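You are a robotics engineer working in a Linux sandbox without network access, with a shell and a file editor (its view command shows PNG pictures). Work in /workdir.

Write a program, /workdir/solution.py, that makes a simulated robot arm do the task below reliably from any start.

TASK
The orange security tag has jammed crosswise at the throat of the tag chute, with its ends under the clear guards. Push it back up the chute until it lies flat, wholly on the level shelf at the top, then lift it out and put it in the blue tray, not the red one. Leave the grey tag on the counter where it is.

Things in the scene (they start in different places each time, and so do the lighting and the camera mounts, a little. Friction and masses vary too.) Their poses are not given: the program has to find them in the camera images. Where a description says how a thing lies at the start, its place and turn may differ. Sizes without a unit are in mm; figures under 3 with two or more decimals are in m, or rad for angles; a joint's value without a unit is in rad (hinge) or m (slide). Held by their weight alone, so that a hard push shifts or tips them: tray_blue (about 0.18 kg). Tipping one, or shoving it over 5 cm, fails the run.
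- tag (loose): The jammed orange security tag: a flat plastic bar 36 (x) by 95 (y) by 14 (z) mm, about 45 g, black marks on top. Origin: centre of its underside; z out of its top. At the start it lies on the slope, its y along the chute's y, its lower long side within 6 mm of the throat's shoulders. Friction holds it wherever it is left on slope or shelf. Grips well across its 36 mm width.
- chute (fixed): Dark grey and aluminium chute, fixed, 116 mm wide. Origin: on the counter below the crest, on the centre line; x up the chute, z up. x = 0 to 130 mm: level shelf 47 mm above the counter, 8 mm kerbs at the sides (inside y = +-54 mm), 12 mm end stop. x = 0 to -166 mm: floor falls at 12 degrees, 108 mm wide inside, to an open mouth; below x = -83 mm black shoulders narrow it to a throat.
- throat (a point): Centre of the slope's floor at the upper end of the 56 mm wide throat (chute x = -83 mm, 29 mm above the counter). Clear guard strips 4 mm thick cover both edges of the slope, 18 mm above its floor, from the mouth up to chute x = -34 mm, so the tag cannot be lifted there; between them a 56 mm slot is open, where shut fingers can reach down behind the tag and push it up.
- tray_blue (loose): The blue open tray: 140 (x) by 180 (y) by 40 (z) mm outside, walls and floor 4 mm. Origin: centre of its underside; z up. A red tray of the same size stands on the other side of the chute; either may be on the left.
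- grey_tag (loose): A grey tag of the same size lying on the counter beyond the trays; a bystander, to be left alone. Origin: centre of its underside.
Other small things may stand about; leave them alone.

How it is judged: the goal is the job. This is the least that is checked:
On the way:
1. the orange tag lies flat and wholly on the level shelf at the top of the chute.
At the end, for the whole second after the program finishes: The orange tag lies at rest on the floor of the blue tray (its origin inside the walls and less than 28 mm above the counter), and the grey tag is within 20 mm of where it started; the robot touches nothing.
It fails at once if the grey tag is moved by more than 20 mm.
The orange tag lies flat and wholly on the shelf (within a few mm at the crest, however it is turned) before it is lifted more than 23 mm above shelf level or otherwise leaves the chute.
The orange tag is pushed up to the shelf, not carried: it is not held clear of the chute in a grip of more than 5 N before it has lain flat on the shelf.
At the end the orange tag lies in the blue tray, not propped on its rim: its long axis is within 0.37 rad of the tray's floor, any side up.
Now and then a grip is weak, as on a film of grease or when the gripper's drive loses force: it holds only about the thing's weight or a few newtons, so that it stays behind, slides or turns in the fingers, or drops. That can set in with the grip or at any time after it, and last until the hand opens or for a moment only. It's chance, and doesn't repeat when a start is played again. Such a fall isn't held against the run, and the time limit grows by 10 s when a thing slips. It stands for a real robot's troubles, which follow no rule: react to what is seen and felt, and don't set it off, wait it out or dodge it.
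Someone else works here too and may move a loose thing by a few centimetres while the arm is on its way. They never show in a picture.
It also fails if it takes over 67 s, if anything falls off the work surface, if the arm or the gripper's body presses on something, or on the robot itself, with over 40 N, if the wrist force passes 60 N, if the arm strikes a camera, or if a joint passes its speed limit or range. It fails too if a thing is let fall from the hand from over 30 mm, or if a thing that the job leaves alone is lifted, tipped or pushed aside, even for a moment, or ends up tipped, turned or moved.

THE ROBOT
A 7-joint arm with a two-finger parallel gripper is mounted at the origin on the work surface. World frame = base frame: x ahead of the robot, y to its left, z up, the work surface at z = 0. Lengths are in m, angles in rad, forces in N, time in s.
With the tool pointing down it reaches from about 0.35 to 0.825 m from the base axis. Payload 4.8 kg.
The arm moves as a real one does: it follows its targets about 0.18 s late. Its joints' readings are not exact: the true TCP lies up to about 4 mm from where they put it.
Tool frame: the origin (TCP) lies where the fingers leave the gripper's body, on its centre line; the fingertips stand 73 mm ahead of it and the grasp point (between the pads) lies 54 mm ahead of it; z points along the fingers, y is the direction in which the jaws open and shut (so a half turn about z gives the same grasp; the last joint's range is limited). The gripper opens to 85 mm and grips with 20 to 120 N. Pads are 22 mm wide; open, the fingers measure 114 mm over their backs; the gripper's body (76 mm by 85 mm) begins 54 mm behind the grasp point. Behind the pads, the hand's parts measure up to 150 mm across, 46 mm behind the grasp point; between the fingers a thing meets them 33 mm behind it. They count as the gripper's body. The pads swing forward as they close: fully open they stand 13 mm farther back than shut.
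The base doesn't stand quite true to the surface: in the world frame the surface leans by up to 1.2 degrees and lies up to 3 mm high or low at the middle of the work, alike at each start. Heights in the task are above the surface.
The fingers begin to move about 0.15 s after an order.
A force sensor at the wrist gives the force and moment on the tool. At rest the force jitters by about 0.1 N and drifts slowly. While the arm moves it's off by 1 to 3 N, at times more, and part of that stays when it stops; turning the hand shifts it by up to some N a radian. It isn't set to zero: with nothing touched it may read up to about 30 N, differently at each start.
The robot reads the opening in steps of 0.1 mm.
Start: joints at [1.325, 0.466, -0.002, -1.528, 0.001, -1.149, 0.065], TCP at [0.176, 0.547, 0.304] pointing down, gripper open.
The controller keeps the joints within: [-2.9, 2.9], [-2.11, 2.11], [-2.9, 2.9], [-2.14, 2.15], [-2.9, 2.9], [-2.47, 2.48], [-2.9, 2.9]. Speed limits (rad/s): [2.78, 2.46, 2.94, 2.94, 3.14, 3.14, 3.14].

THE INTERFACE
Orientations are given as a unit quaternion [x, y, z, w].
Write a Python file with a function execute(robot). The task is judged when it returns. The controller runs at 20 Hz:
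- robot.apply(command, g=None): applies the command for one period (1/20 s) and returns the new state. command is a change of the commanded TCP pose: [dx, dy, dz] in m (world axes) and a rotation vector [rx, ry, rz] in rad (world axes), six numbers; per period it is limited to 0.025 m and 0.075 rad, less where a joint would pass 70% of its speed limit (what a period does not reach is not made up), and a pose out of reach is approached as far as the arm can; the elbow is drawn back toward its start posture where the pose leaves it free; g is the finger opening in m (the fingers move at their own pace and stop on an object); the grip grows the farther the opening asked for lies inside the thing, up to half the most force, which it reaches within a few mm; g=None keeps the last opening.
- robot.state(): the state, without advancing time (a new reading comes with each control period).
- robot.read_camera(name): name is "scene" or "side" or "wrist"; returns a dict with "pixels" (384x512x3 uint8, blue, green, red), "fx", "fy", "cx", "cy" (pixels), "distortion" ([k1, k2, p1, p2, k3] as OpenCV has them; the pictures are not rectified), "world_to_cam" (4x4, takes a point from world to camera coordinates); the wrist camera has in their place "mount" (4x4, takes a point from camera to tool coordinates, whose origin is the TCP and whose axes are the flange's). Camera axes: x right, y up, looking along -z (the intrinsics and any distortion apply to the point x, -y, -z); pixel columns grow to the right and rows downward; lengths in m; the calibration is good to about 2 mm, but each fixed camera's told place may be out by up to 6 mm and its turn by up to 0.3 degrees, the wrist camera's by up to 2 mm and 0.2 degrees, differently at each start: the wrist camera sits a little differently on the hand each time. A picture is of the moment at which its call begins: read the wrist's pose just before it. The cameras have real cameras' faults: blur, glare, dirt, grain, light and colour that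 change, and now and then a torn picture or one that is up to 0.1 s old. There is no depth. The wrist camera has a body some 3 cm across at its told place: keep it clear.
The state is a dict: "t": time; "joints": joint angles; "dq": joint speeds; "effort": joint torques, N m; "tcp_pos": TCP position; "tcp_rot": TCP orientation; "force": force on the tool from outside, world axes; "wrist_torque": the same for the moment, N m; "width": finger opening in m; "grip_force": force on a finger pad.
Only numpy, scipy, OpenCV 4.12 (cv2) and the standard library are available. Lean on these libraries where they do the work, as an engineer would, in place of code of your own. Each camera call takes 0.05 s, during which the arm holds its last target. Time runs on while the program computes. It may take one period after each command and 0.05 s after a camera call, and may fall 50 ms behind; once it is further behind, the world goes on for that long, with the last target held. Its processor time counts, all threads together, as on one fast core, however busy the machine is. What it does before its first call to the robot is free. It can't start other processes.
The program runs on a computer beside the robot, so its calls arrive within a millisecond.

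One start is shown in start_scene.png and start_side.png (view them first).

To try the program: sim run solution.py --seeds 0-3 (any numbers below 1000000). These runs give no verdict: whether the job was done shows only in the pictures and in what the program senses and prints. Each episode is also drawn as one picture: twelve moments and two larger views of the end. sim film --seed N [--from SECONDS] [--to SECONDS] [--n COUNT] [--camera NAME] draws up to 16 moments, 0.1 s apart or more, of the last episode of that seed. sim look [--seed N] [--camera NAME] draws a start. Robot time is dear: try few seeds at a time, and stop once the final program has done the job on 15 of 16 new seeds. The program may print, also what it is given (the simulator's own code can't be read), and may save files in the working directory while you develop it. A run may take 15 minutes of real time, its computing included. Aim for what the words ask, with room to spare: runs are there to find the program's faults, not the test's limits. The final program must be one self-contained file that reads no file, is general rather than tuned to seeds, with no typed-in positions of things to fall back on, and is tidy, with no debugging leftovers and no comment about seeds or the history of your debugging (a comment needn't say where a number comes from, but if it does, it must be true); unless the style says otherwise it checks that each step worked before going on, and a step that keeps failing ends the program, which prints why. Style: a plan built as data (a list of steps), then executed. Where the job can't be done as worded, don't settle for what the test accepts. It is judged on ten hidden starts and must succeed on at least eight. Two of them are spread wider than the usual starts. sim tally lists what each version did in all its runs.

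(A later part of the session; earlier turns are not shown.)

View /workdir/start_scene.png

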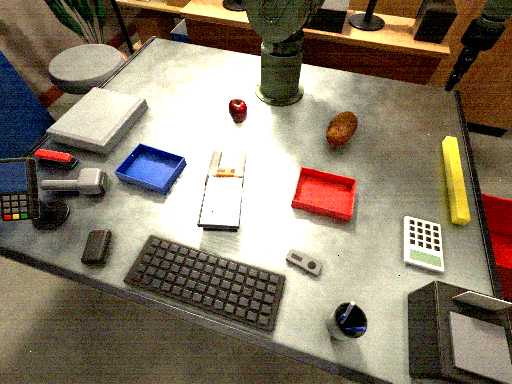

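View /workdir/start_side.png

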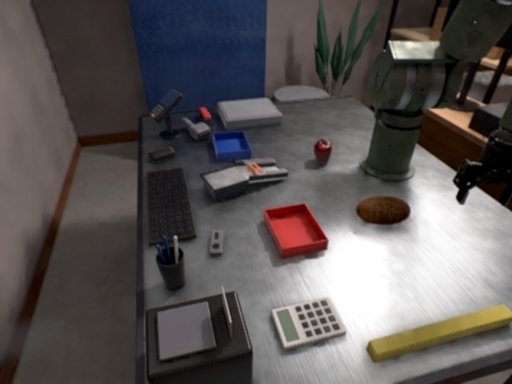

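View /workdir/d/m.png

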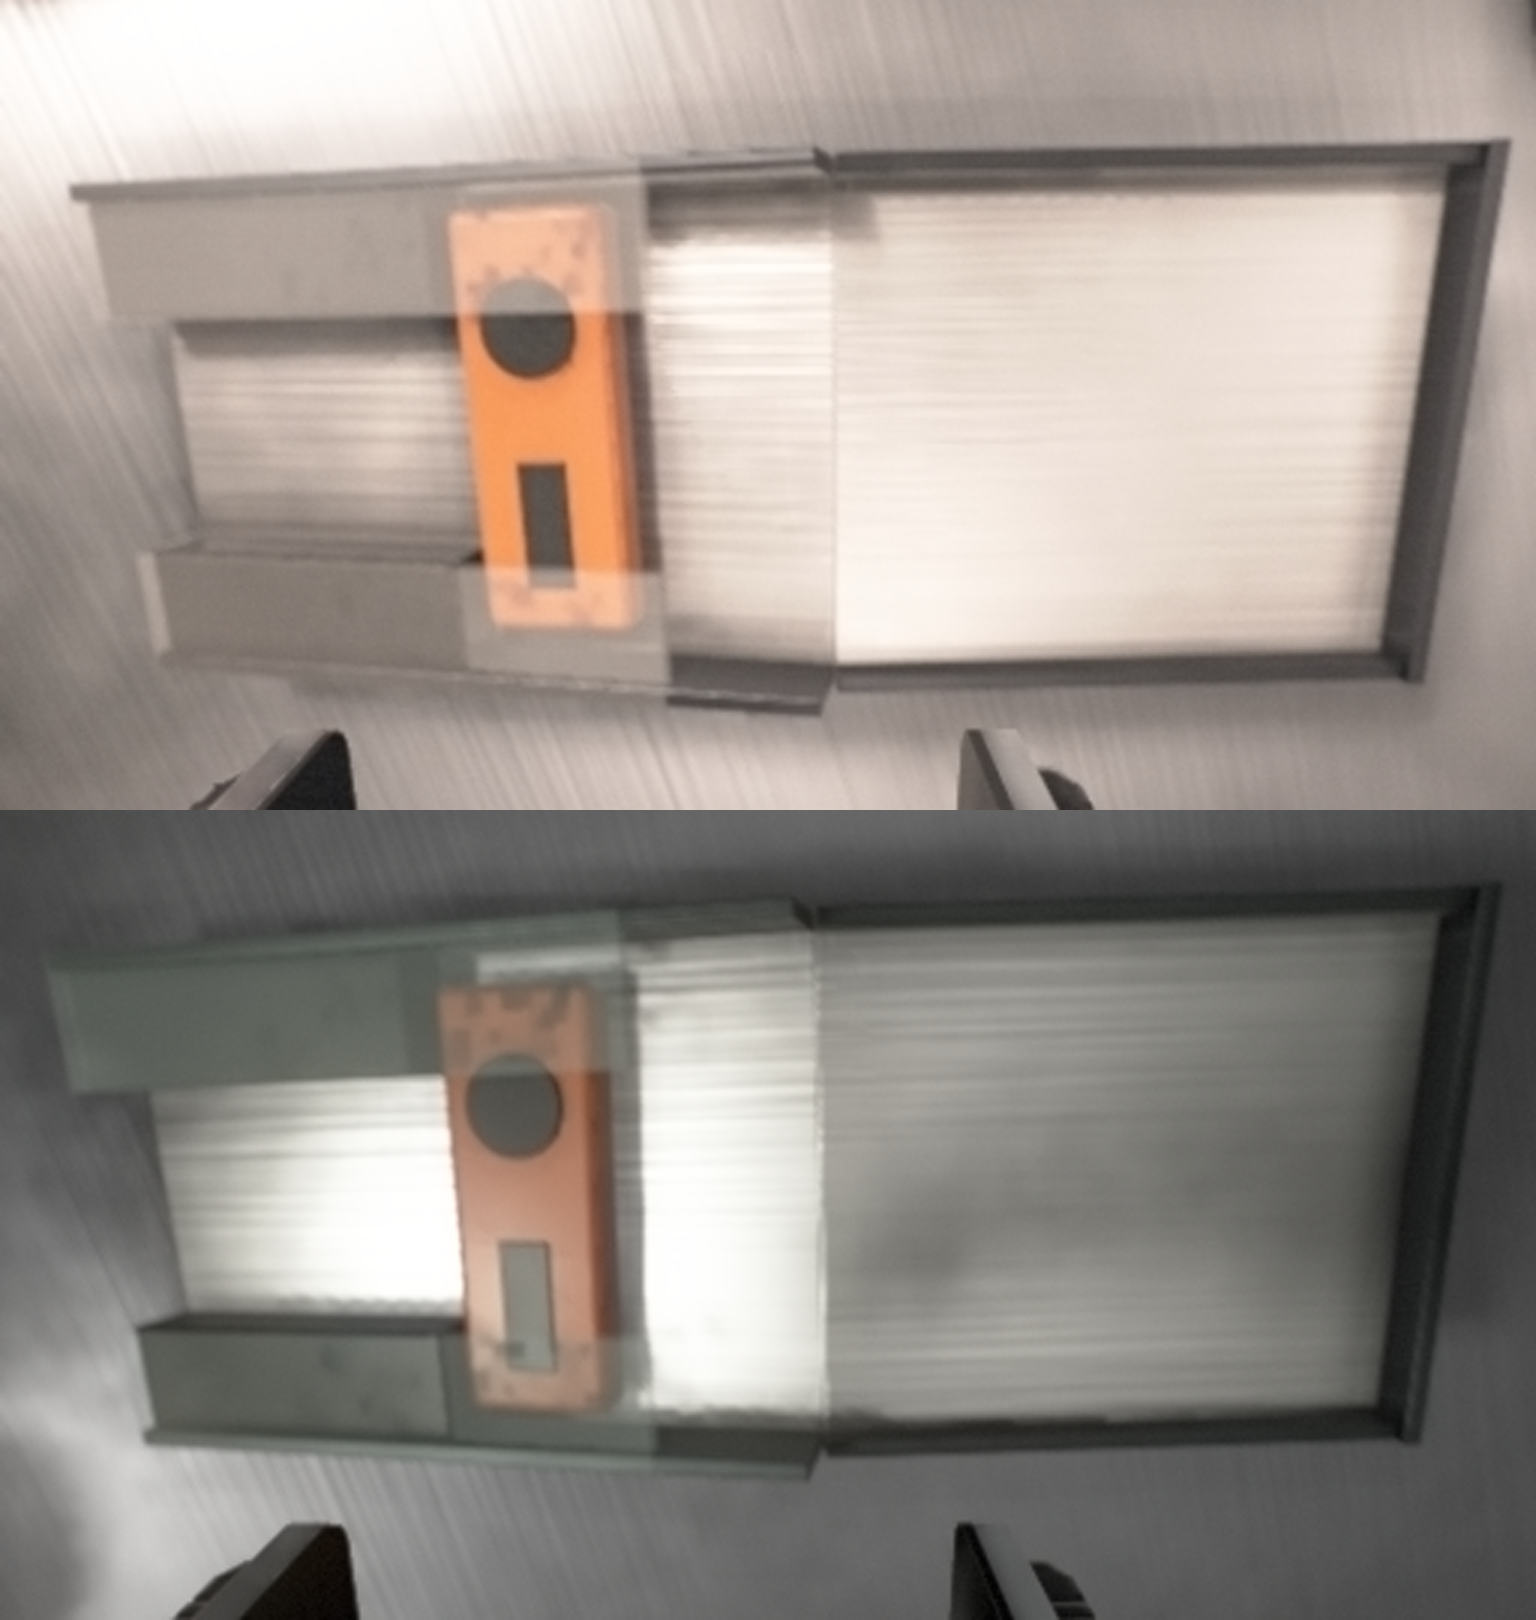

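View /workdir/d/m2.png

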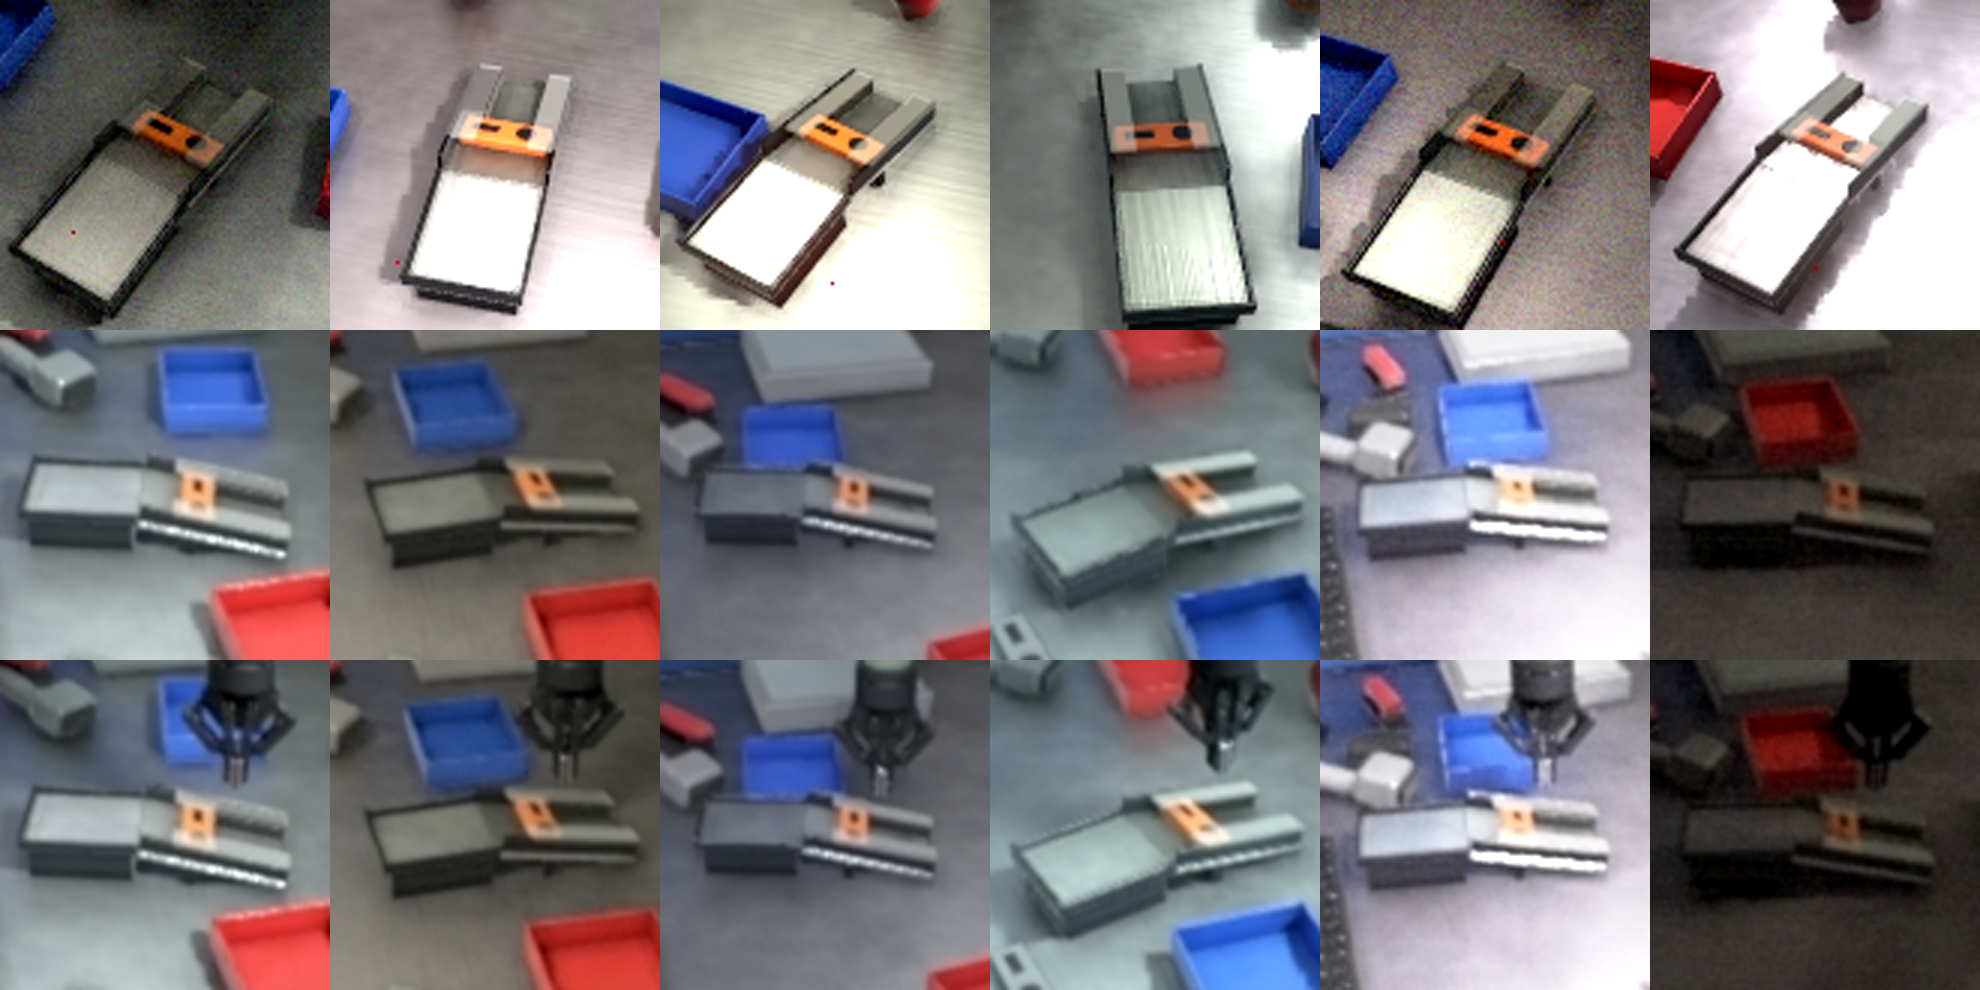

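```bash
cd /workdir; cat > part1.py <<'E'
"""Push a jammed security tag up its chute onto the shelf, then lay it in the blue tray.

The job is the list PLAN at the end of the file. Every step checks its own result; a step that
fails names the step to go back to, and one that keeps failing ends the program with the reason.
Lengths are in m, angles in rad, forces in N.
"""
from collections import Counter, namedtuple
from itertools import product

import cv2
import numpy as np
from scipy.ndimage import map_coordinates
from scipy.optimize import least_squares
from scipy.spatial.transform import Rotation

cv2.setNumThreads(1)

# Things, in their own frames.
TAG_SIZE = np.array([0.036, 0.095, 0.014])
TRAY_SIZE = np.array([0.140, 0.180, 0.040])
TRAY_WALL = 0.004
SHELF_Z = 0.047
SHELF_LENGTH = 0.130
SLOPE = np.radians(12)
SLOPE_LENGTH = 0.166
INNER_Y = 0.054
OUTER_Y = 0.058
SLOT_Y = 0.028
KERB_HEIGHT = 0.008
STOP_HEIGHT = 0.012
GUARD_TOP = 0.022
GUARD_END_X = -0.034
JAM_X = -0.062

UP = np.array([0.0, 0.0, 1.0])


class StepFailed(Exception):
    """A step's check did not pass."""


# ---------------------------------------------------------------- geometry

class Pose:
    """A rigid transform from a thing's frame to its parent's."""

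    def __init__(self, pos, rot):
        self.pos, self.rot = np.array(pos, float), rot
        self.axes = rot.as_matrix()

    def __call__(self, points):
        return np.asarray(points) @ self.axes.T + self.pos

    def __mul__(self, other):
        return Pose(self(other.pos), self.rot * other.rot)

    def inverse(self):
        return Pose(-self.pos @ self.axes, self.rot.inv())

    def shifted(self, offset):
        return Pose(self.pos + offset, self.rot)

    def adjusted(self, change):
        """Moved by change[:3] and turned by the rotation vector change[3:], in world axes."""
        return Pose(self.pos + change[:3], Rotation.from_rotvec(change[3:]) * self.rot)

    @property
    def yaw(self):
        return np.arctan2(self.axes[1, 0], self.axes[0, 0])


def level_pose(pos, yaw):
    return Pose(pos, Rotation.from_rotvec(yaw * UP))


def wrap(angle, period=2 * np.pi):
    return (angle + period / 2) % period - period / 2


def box_corners(size):
    """Corners of a box about its centre."""
    return np.array(list(product((-0.5, 0.5), repeat=3))) * size


def floor_z(x):
    """Height of the chute's floor at x, in the chute's frame."""
    return SHELF_Z + np.minimum(x, 0) * np.tan(SLOPE)


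# ---------------------------------------------------------------- vision

class View:
    """One white-balanced picture with the camera's model and pose."""

    def __init__(self, shot, tool=None):
        self.matrix = np.array([[shot["fx"], 0, shot["cx"]], [0, shot["fy"], shot["cy"]], [0, 0, 1]])
        self.distortion = np.asarray(shot["distortion"], float)
        frame = np.linalg.inv(shot["world_to_cam"]) if tool is None else np.asarray(shot["mount"])
        camera = Pose(frame[:3, 3], Rotation.from_matrix(frame[:3, :3] * [1, -1, -1]))
        self.camera = camera if tool is None else tool * camera
        self.to_camera = self.camera.inverse()
        image = cv2.GaussianBlur(shot["pixels"], (3, 3), 0).astype(np.float32)
        sample = image[::8, ::8].reshape(-1, 3) + 1
        sample = sample[(sample.max(1) < 245) & (np.ptp(sample, axis=1) < 0.35 * sample.max(1))]
        if len(sample) > 50:
            image /= np.median(sample / sample.mean(1, keepdims=True), axis=0)
        self.blue, self.green, self.red = cv2.split(image)

    def ideal(self, points):
        """Where world points fall in a picture free of distortion, in pixels from its centre."""
        local = self.to_camera(points)
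        return local[:, :2] / np.maximum(local[:, 2:], 1e-3) * self.matrix[0, 0]

    def undistort(self, pixels):
        pixels = np.asarray(pixels, float).reshape(-1, 1, 2)
        return cv2.undistortPoints(pixels, self.matrix, self.distortion)[:, 0] * self.matrix[0, 0]

    def project(self, points):
        local = self.to_camera(points).reshape(-1, 3)
        pixels, _ = cv2.projectPoints(local, np.zeros(3), np.zeros(3), self.matrix, self.distortion)
        return pixels.reshape(np.shape(points)[:-1] + (2,))

    def on_plane(self, pixels, z):
        """The points at height z that the pixels look at."""
        flat = self.undistort(pixels) / self.matrix[0, 0]
        rays = np.c_[flat, np.ones(len(flat))] @ self.camera.axes.T
        return self.camera.pos + rays * ((z - self.camera.pos[2]) / np.minimum(rays[:, 2:], -1e-3))

    def orange(self):
        chroma = self.red - self.blue
        hue = (self.green - self.blue) / np.maximum(chroma, 1)
        tinted = (hue > 0.14) & (hue < 0.7)
        return hysteresis(tinted & (chroma > 0.15 * self.red + 8),
                          tinted & (hue > 0.22) & (chroma > 0.3 * self.red + 12))

    def tray_blue(self):
        chroma = self.blue - self.red
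        tinted = self.blue - self.green > 0.35 * chroma
        return hysteresis(tinted & (chroma > 0.24 * self.blue + 6),
                          tinted & (chroma > 0.4 * self.blue + 10))


def hysteresis(weak, strong):
    """The connected parts of the weak mask that hold some of the strong one."""
    weak = cv2.morphologyEx(weak.astype(np.uint8), cv2.MORPH_CLOSE, np.ones((3, 3), np.uint8))
    count, labels = cv2.connectedComponents(weak)
    keep = np.bincount(labels[strong], minlength=count) >= 4
    keep[0] = False
    return keep[labels].astype(np.uint8)


Blob = namedtuple("Blob", "pose misfit outline")


def blobs(view, mask, size, z):
    """Patches of the mask that might be a box of this size seen at height z, best match first."""
    found = []
    for contour in cv2.findContours(mask, cv2.RETR_EXTERNAL, cv2.CHAIN_APPROX_NONE)[0]:
        if len(contour) < 12:
            continue
        points = view.on_plane(contour, z)
        centre, (width, length), turn = cv2.minAreaRect(points[:, :2].astype(np.float32) * 1000)
        if width > length:
            width, length, turn = length, width, turn + 90
        centre = np.array(centre) / 1000
        misfit = np.abs(np.log(np.maximum([width, length], 1) / 1000 / size[:2])).sum()
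        if misfit < 1.5 and centre[0] > 0.15 and 0.28 < np.hypot(*centre) < 0.9:
            pose = level_pose([*centre, z], wrap(np.radians(turn), np.pi))
            found.append(Blob(pose, misfit, contour[:, 0]))
    return sorted(found, key=lambda blob: blob.misfit)


def convex_outline(view, outline):
    """The outline's points that lie on its convex hull and off the picture's border, undistorted."""
    hull = cv2.convexHull(outline)
    height, width = view.red.shape
    points = [p for p in outline[::max(1, len(outline) // 150)].tolist()
              if 1 < p[0] < width - 2 and 1 < p[1] < height - 2
              and cv2.pointPolygonTest(hull, p, True) < 1.5]
    if len(points) < 12:
        raise StepFailed("too little of the outline is in view")
    return view.undistort(points)


def outside_by(points, corners):
    """How far each point lies outside the corners' convex hull (negative inside)."""
    hull = corners[cv2.convexHull(corners.astype(np.float32), returnPoints=False)[:, 0]]
    edges = np.roll(hull, -1, axis=0) - hull
    normals = edges[:, ::-1] * [1, -1] / np.linalg.norm(edges, axis=1, keepdims=True)
    return (points @ normals.T - (hull * normals).sum(1)).max(1)


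def fit_pose(residuals, guess, spread):
    """The pose that makes residuals(pose), in pixels, small; spread is how far each of the six
    coordinates is expected to lie from the guess."""
    spread = np.asarray(spread)

    def cost(scaled):
        error = residuals(guess.adjusted(scaled * spread))
        return np.r_[error / (1 + (error / 1.5) ** 2) ** 0.25, 2 * scaled]

    result = least_squares(cost, np.zeros(6), method="lm", ftol=1e-4, xtol=1e-4, max_nfev=200)
    return guess.adjusted(result.x * spread)


def fit_box(sightings, size, guess, spread):
    """Fit a box's silhouette to (view, outline) pairs.

    Returns the pose of its centre and the share of the outline points that agree with it."""
    corners = box_corners(size)
    outlines = [(view, convex_outline(view, outline)) for view, outline in sightings]

    def residuals(pose):
        return np.concatenate([outside_by(points, view.ideal(pose(corners)))
                               for view, points in outlines])

    pose = fit_pose(residuals, guess, spread)
    return pose, np.mean(np.abs(residuals(pose)) < 2.5)


def chute_edges():
    """Points on the chute's dark-to-bright edges, and for each a step toward the bright side."""
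    rows = []
    for side in (-1, 1):
        for x in np.linspace(0.012, 0.120, 16):
            rows.append([x, side * INNER_Y, SHELF_Z, 0, -side, 0])
            rows.append([x, side * OUTER_Y, SHELF_Z + KERB_HEIGHT, 0, side, 0])
    for y in np.linspace(-0.046, 0.046, 16):
        rows.append([SHELF_LENGTH, y, SHELF_Z, -1, 0, 0])
        rows.append([SHELF_LENGTH + 0.004, y, SHELF_Z + STOP_HEIGHT, 1, 0, 0])
    rows = np.array(rows)
    return rows[:, :3], rows[:, 3:] * 0.001


def log_brightness(view):
    return np.log(cv2.GaussianBlur(view.red + view.green + view.blue, (0, 0), 0.8) + 30)


def sample(image, pixels):
    return map_coordinates(image, [pixels[..., 1], pixels[..., 0]], order=1, mode="nearest")


def search_chute(view, tag):
    """A rough pose of the chute, from its edges, among those that put the tag near its jam."""
    points, steps = chute_edges()
    points, steps = points[::3], steps[::3]
    image = log_brightness(view)
    shifts = np.array(list(product(np.arange(-0.012, 0.0121, 0.003), np.arange(-0.012, 0.0121, 0.002), [0])))
    shifts -= [JAM_X, 0, floor_z(JAM_X) + TAG_SIZE[2] / 2]
    best_score, best = -np.inf, None
    for flip, turn in product((0, np.pi), np.arange(-0.12, 0.121, 0.02)):
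        frame = level_pose(tag.pos, tag.yaw + flip + turn)
        placed = points + shifts[:, None]
        bright, dark = (sample(image, view.project(frame(placed + k * steps))) for k in (2, -2))
        scores = np.clip(bright - dark, -0.3, 0.6).mean(1)
        if scores.max() > best_score:
            best_score, best = scores.max(), Pose(frame(shifts[scores.argmax()]), frame.rot)
    return best


def fit_chute(views, guess):
    """Refine the chute's pose on its edges. Returns it and the share of edge points found there."""
    points, steps = chute_edges()
    images = [log_brightness(view) for view in views]
    pose = guess
    for reach in (6, 4, 3):
        offsets = np.arange(-reach, reach + 0.1, 0.25)
        matches = []
        for view, image in zip(views, images):
            pixels = view.project(pose(points))
            along = view.project(pose(points + np.cross(steps, UP))) - pixels
            normals = along[:, ::-1] * [1, -1] / np.linalg.norm(along, axis=1, keepdims=True)
            normals *= np.sign(((view.project(pose(points + steps)) - pixels) * normals).sum(1))[:, None]
            profile = np.exp(sample(image, pixels[:, None] + offsets[:, None] * normals[:, None]))
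            rise = np.gradient(profile, offsets, axis=1) / profile.mean(1, keepdims=True)
            seen = rise.max(1) > 0.025
            edge = pixels + offsets[rise.argmax(1), None] * normals
            matches.append((view, points[seen], view.undistort(edge)[seen], normals[seen]))

        def residuals(trial):
            return np.concatenate([((view.ideal(trial(model)) - edge) * normals).sum(1)
                                   for view, model, edge, normals in matches])

        pose = fit_pose(residuals, guess, [0.02, 0.02, 0.01, 0.005, 0.005, 0.1])
    return pose, np.sum(np.abs(residuals(pose)) < 1.5) / (len(points) * len(views))
E
cat > t1.py <<'E'
from part1 import *
import pickle,glob,time
np.set_printoptions(precision=4,suppress=True,linewidth=200)
D=[pickle.load(open(f,'rb')) for f in sorted(glob.glob('d/q_*'))]
rows=[]
def draw(im,v,pose,size,col):
    p=v.project(pose(box_corners(size)))
    cv2.polylines(im,[(cv2.convexHull(p.astype(np.float32))*16).astype(np.int32)],True,col,1,cv2.LINE_AA,4)
for d in D:
    print('---')
    for n in ('scene','side'):
        v=View(d[n][0])
        print(n,[(b.pose.pos[:2],round(b.pose.yaw,2),round(b.misfit,2)) for b in blobs(v,v.orange(),TAG_SIZE,.045)])
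        bl=blobs(v,v.tray_blue(),TRAY_SIZE,.02)
        print('  tray',[(b.pose.pos[:2],round(b.pose.yaw,2),round(b.misfit,2)) for b in bl])
        p,q=fit_box([(v,bl[0].outline)],TRAY_SIZE,bl[0].pose,[.03,.03,.002,.003,.003,.3]);print('   ',p.pos,p.yaw,q)
    V=[View(c,Pose(s['tcp_pos'],Rotation.from_quat(s['tcp_rot']))) for s,c in d['views']]
    t0=time.process_time()
    B=[blobs(v,v.orange(),TAG_SIZE,.045)[0] for v in V[:3]]
    t1=time.process_time()
    g=B[0].pose.shifted([0,0,-.004]); g=Pose(g.pos,g.rot*Rotation.from_rotvec([0,-SLOPE,0]))
    tag,q=fit_box([(v,b.outline) for v,b in zip(V[:2],B)],TAG_SIZE,g,[.02,.02,.01,.01,.01,.2])
    t2=time.process_time()
    c0=search_chute(V[1],tag);t3=time.process_time()
    ch,qq=fit_chute(V[:2],c0);t4=time.process_time()
    rel=ch.inverse()*tag
    print('tag',tag.pos,tag.yaw,q,'chute',ch.pos,ch.rot.as_rotvec(),qq,'c0',c0.pos,c0.yaw,'\n rel',rel.pos,rel.yaw,rel.pos[2]-floor_z(rel.pos[0]),np.diff([t0,t1,t2,t3,t4]))
    b=blobs(V[4],V[4].tray_blue(),TRAY_SIZE,.02)[0]
    tr,q=fit_box([(V[4],b.outline)],TRAY_SIZE,b.pose,[.03,.03,.005,.003,.003,.3]);print('tray',tr.pos,tr.yaw,q)
    ims=[]
    for k in (0,1,4):
        im=d['views'][k][1]['pixels'].copy(); v=V[k]
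        if k<4:
            im[B[k].outline[:,1],B[k].outline[:,0]]=(255,0,0); draw(im,v,tag,TAG_SIZE,(0,255,0))
            for p in v.project(ch(chute_edges()[0])): im[int(round(p[1])),int(round(p[0]))]=(0,0,255)
        else: im[b.outline[:,1],b.outline[:,0]]=(0,0,255); draw(im,v,tr,TRAY_SIZE,(0,255,0))
        ims.append(im[:290])
    rows.append(np.hstack(ims))
cv2.imwrite('d/m.png',np.vstack(rows))
E
OMP_NUM_THREADS=1 python3 t1.py
```

View /workdir/d/m.png

```text
---
scene [(array([0.5407, 0.0349]), np.float64(-0.3), np.float64(0.56))]
  tray [(array([ 0.4263, -0.266 ]), np.float64(-0.19), np.float64(0.57))]
    [ 0.4286 -0.2651  0.0224] -0.18928576551507972 0.8896551724137931
side [(array([0.5337, 0.0343]), np.float64(-0.25), np.float64(0.43))]
  tray [(array([ 0.4391, -0.2569]), np.float64(-0.32), np.float64(0.89))]
    [ 0.4447 -0.2383  0.0217] -0.12760061073139833 0.42857142857142855
tag [0.537  0.0362 0.0283] -0.2597410901607919 0.8944444444444445 chute [ 0.5991  0.0173 -0.0029] [-0.0014  0.0003 -0.2724] 0.9427083333333334 c0 [ 0.6042  0.0128 -0.0125] -0.2797410901607919 
 rel [-0.0648  0.0015  0.0312] 0.012304412994626207 -0.002009780846485159 [0.0029 0.0055 0.0357 0.0162]
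tray [ 0.435  -0.2684  0.0195] -0.18834556009499698 1.0
---
scene [(array([0.5186, 0.0242]), np.float64(0.04), np.float64(0.75))]
  tray [(array([ 0.5481, -0.2678]), np.float64(-0.0), np.float64(0.41))]
    [ 0.5525 -0.2632  0.0219] 0.0039240970874793776 1.0
side [(array([0.5019, 0.0115]), np.float64(-0.08), np.float64(0.58)), (array([0.3482, 0.7219]), np.float64(1.47), np.float64(1.29))]
  tray [(array([ 0.544 , -0.2775]), np.float64(-0.01), np.float64(0.81))]
    [ 0.5491 -0.2613  0.0217] 0.052950701629233175 0.6991869918699187
tag [0.5005 0.017  0.0303] 0.039367386319788374 0.8793103448275862 chute [ 0.5661  0.0213 -0.0046] [-0.0004  0.0021  0.0635] 0.546875 c0 [ 0.5686  0.0184 -0.0105] 0.0793673863197884 
 rel [-0.0658 -0.0002  0.0348] -0.0242687279833261 0.0017833819666578654 [0.003  0.0063 0.0348 0.0217]
tray [ 0.5379 -0.2444  0.0196] 0.01331969784402671 1.0
---
scene [(array([ 0.5143, -0.1004]), np.float64(-0.34), np.float64(0.4))]
  tray [(array([ 0.5469, -0.3018]), np.float64(-0.15), np.float64(0.33))]
    [ 0.5472 -0.3012  0.0182] -0.13942915336242628 1.0
side [(array([ 0.517 , -0.0985]), np.float64(-0.23), np.float64(0.55))]
  tray []
Traceback (most recent call last):
  File "/workdir/t1.py", line 16, in <module>
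    p,q=fit_box([(v,bl[0].outline)],TRAY_SIZE,bl[0].pose,[.03,.03,.002,.003,.003,.3]);print('   ',p.pos,p.yaw,q)
                    ~~^^^
IndexError: list index out of range
```

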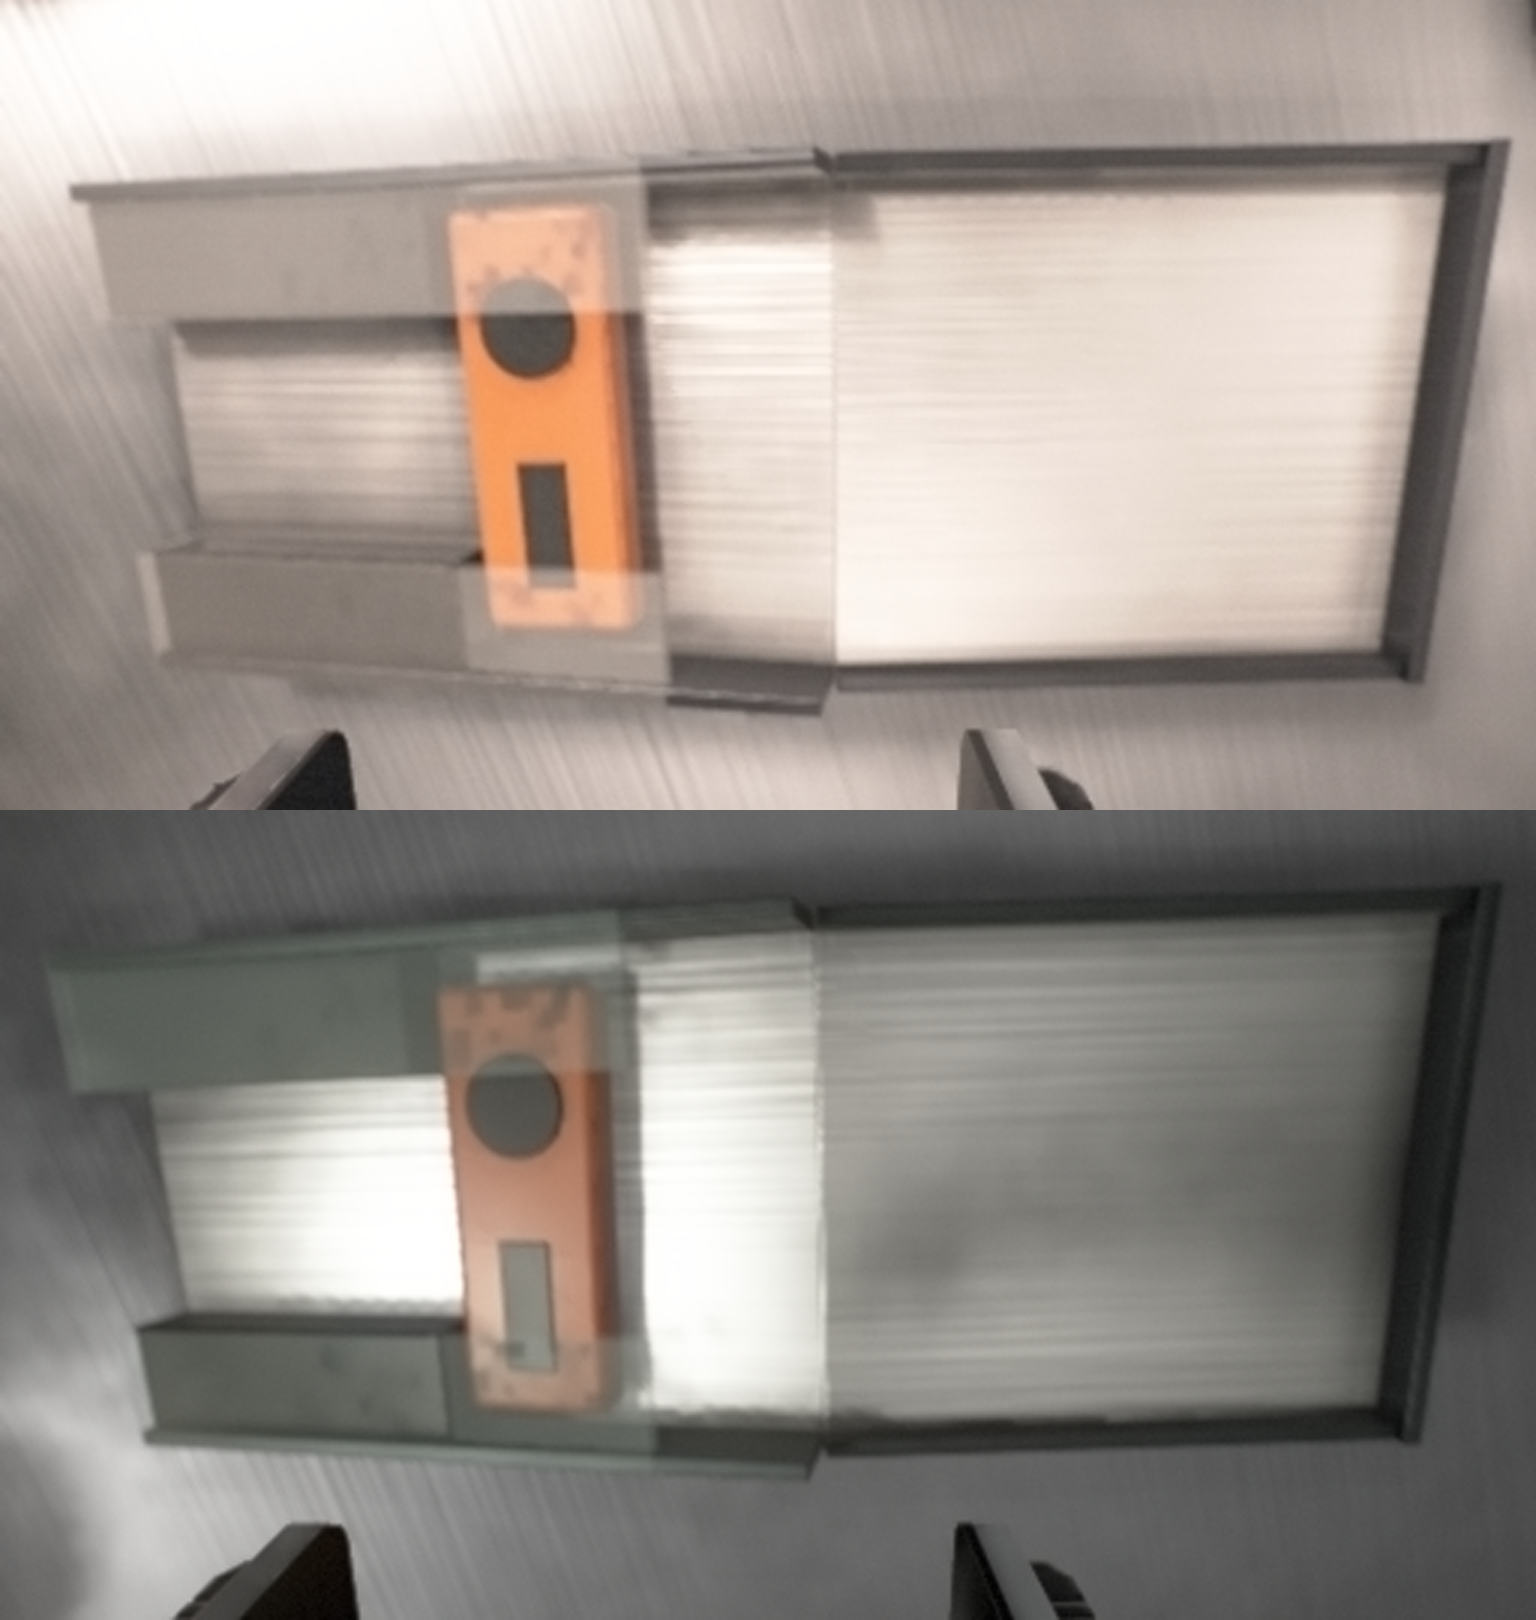

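```bash
cd /workdir; sed -i 's/^        p,q=fit_box(\[(v,bl\[0\]/        if bl: p,q=fit_box([(v,bl[0]/' t1.py; OMP_NUM_THREADS=1 python3 t1.py
```

View /workdir/d/m.png

```text
---
scene [(array([0.5407, 0.0349]), np.float64(-0.3), np.float64(0.56))]
  tray [(array([ 0.4263, -0.266 ]), np.float64(-0.19), np.float64(0.57))]
    [ 0.4286 -0.2651  0.0224] -0.18928576551507972 0.8896551724137931
side [(array([0.5337, 0.0343]), np.float64(-0.25), np.float64(0.43))]
  tray [(array([ 0.4391, -0.2569]), np.float64(-0.32), np.float64(0.89))]
    [ 0.4447 -0.2383  0.0217] -0.12760061073139833 0.42857142857142855
tag [0.537  0.0362 0.0283] -0.2597410901607919 0.8944444444444445 chute [ 0.5991  0.0173 -0.0029] [-0.0014  0.0003 -0.2724] 0.9427083333333334 c0 [ 0.6042  0.0128 -0.0125] -0.2797410901607919 
 rel [-0.0648  0.0015  0.0312] 0.012304412994626207 -0.002009780846485159 [0.0032 0.0057 0.0357 0.0169]
tray [ 0.435  -0.2684  0.0195] -0.18834556009499698 1.0
---
scene [(array([0.5186, 0.0242]), np.float64(0.04), np.float64(0.75))]
  tray [(array([ 0.5481, -0.2678]), np.float64(-0.0), np.float64(0.41))]
    [ 0.5525 -0.2632  0.0219] 0.0039240970874793776 1.0
side [(array([0.5019, 0.0115]), np.float64(-0.08), np.float64(0.58)), (array([0.3482, 0.7219]), np.float64(1.47), np.float64(1.29))]
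  tray [(array([ 0.544 , -0.2775]), np.float64(-0.01), np.float64(0.81))]
    [ 0.5491 -0.2613  0.0217] 0.052950701629233175 0.6991869918699187
tag [0.5005 0.017  0.0303] 0.039367386319788374 0.8793103448275862 chute [ 0.5661  0.0213 -0.0046] [-0.0004  0.0021  0.0635] 0.546875 c0 [ 0.5686  0.0184 -0.0105] 0.0793673863197884 
 rel [-0.0658 -0.0002  0.0348] -0.0242687279833261 0.0017833819666578654 [0.0032 0.0069 0.0372 0.0227]
tray [ 0.5379 -0.2444  0.0196] 0.01331969784402671 1.0
---
scene [(array([ 0.5143, -0.1004]), np.float64(-0.34), np.float64(0.4))]
  tray [(array([ 0.5469, -0.3018]), np.float64(-0.15), np.float64(0.33))]
    [ 0.5472 -0.3012  0.0182] -0.13942915336242628 1.0
side [(array([ 0.517 , -0.0985]), np.float64(-0.23), np.float64(0.55))]
  tray []
tag [ 0.4996 -0.1089  0.0071] -0.2723682158192552 0.7021276595744681 chute [ 0.5671 -0.1184 -0.0109] [-0.0013 -0.0014 -0.2486] 0.3177083333333333 c0 [ 0.5618 -0.1153 -0.0337] -0.23236821581925518 
 rel [-0.0677 -0.0074  0.0181] -0.023995847924149348 -0.014536256027278944 [0.0029 0.0066 0.036  0.0178]
tray [ 0.5517 -0.3027  0.0174] -0.1318647021890612 1.0
---
scene [(array([0.5251, 0.1385]), np.float64(0.26), np.float64(0.2))]
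  tray [(array([0.5274, 0.3761]), np.float64(0.0), np.float64(0.18))]
    [0.5235 0.3741 0.0139] -0.015280822252923276 0.9512195121951219
side [(array([0.524 , 0.1362]), np.float64(0.22), np.float64(0.67))]
  tray [(array([0.5203, 0.3793]), np.float64(-0.02), np.float64(0.37))]
    [0.523  0.3831 0.0195] -0.01186360617385742 1.0
tag [0.5161 0.1355 0.0339] 0.27490614626616294 0.7876344086021505 chute [ 0.578   0.1527 -0.0077] [-0.0022  0.      0.2862] 0.6979166666666666 c0 [ 0.576   0.1516 -0.0069] 0.2949061462661629 
 rel [-0.0642  0.0009  0.0415] -0.011708237151182618 0.008200964651511385 [0.0029 0.0073 0.0355 0.0099]
tray [0.5198 0.3742 0.0092] 0.02406454860653269 0.9605263157894737
---
scene [(array([ 0.296 , -0.1223]), np.float64(-1.01), np.float64(0.24)), (array([0.3839, 0.7579]), np.float64(0.27), np.float64(0.53)), (array([ 0.3016, -0.0648]), np.float64(-1.31), np.float64(0.57)), (array([ 0.5706, -0.0711]), np.float64(-0.34), np.float64(0.61)), (array([0.4952, 0.6282]), np.float64(1.45), np.float64(1.3)), (array([0.4519, 0.6278]), np.float64(-0.57), np.float64(1.42))]
  tray [(array([ 0.5422, -0.3452]), np.float64(-0.12), np.float64(0.45))]
    [ 0.5441 -0.3406  0.0213] -0.11392899891360782 1.0
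side [(array([ 0.5633, -0.085 ]), np.float64(1.28), np.float64(0.94))]
  tray [(array([0.825 , 0.2751]), np.float64(0.1), np.float64(1.46))]
    [0.7398 0.2501 0.0201] -0.4969706784381948 0.4411764705882353
tag [ 0.566  -0.0744  0.0306] -0.16461848570075377 0.9261083743842364 chute [ 0.6309 -0.0813 -0.0037] [-0.0016 -0.0005 -0.1129] 0.7604166666666666 c0 [ 0.6334 -0.0834 -0.0103] -0.10461848570075373 
 rel [-0.0653 -0.0004  0.0343] -0.05208929729643463 0.001144552115228216 [0.0031 0.0051 0.0357 0.0148]
tray [ 0.5474 -0.3344  0.0193] -0.09710352697422563 1.0
---
scene [(array([ 0.4921, -0.0521]), np.float64(-0.38), np.float64(0.22))]
  tray [(array([0.5566, 0.4153]), np.float64(-0.02), np.float64(0.25))]
    [0.5564 0.413  0.0166] -0.023442182209672254 1.0
side [(array([ 0.4915, -0.0533]), np.float64(-0.29), np.float64(0.72))]
  tray [(array([0.5596, 0.4161]), np.float64(-0.0), np.float64(0.22))]
    [0.5583 0.413  0.0142] -0.020383171382902368 0.8737373737373737
tag [ 0.4911 -0.0514  0.022 ] -0.2743646128727134 0.7836879432624113 chute [ 0.5577 -0.0639 -0.0039] [-0.0011  0.0013 -0.2341] 0.8802083333333334 c0 [ 0.5597 -0.0698 -0.0188] -0.23436461287271337 
 rel [-0.0678 -0.0033  0.0258] -0.040555408807239055 -0.006809628891840936 [0.0031 0.0069 0.0356 0.0142]
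tray [0.5583 0.4124 0.0036] 2.6960401466535688e-05 1.0
```

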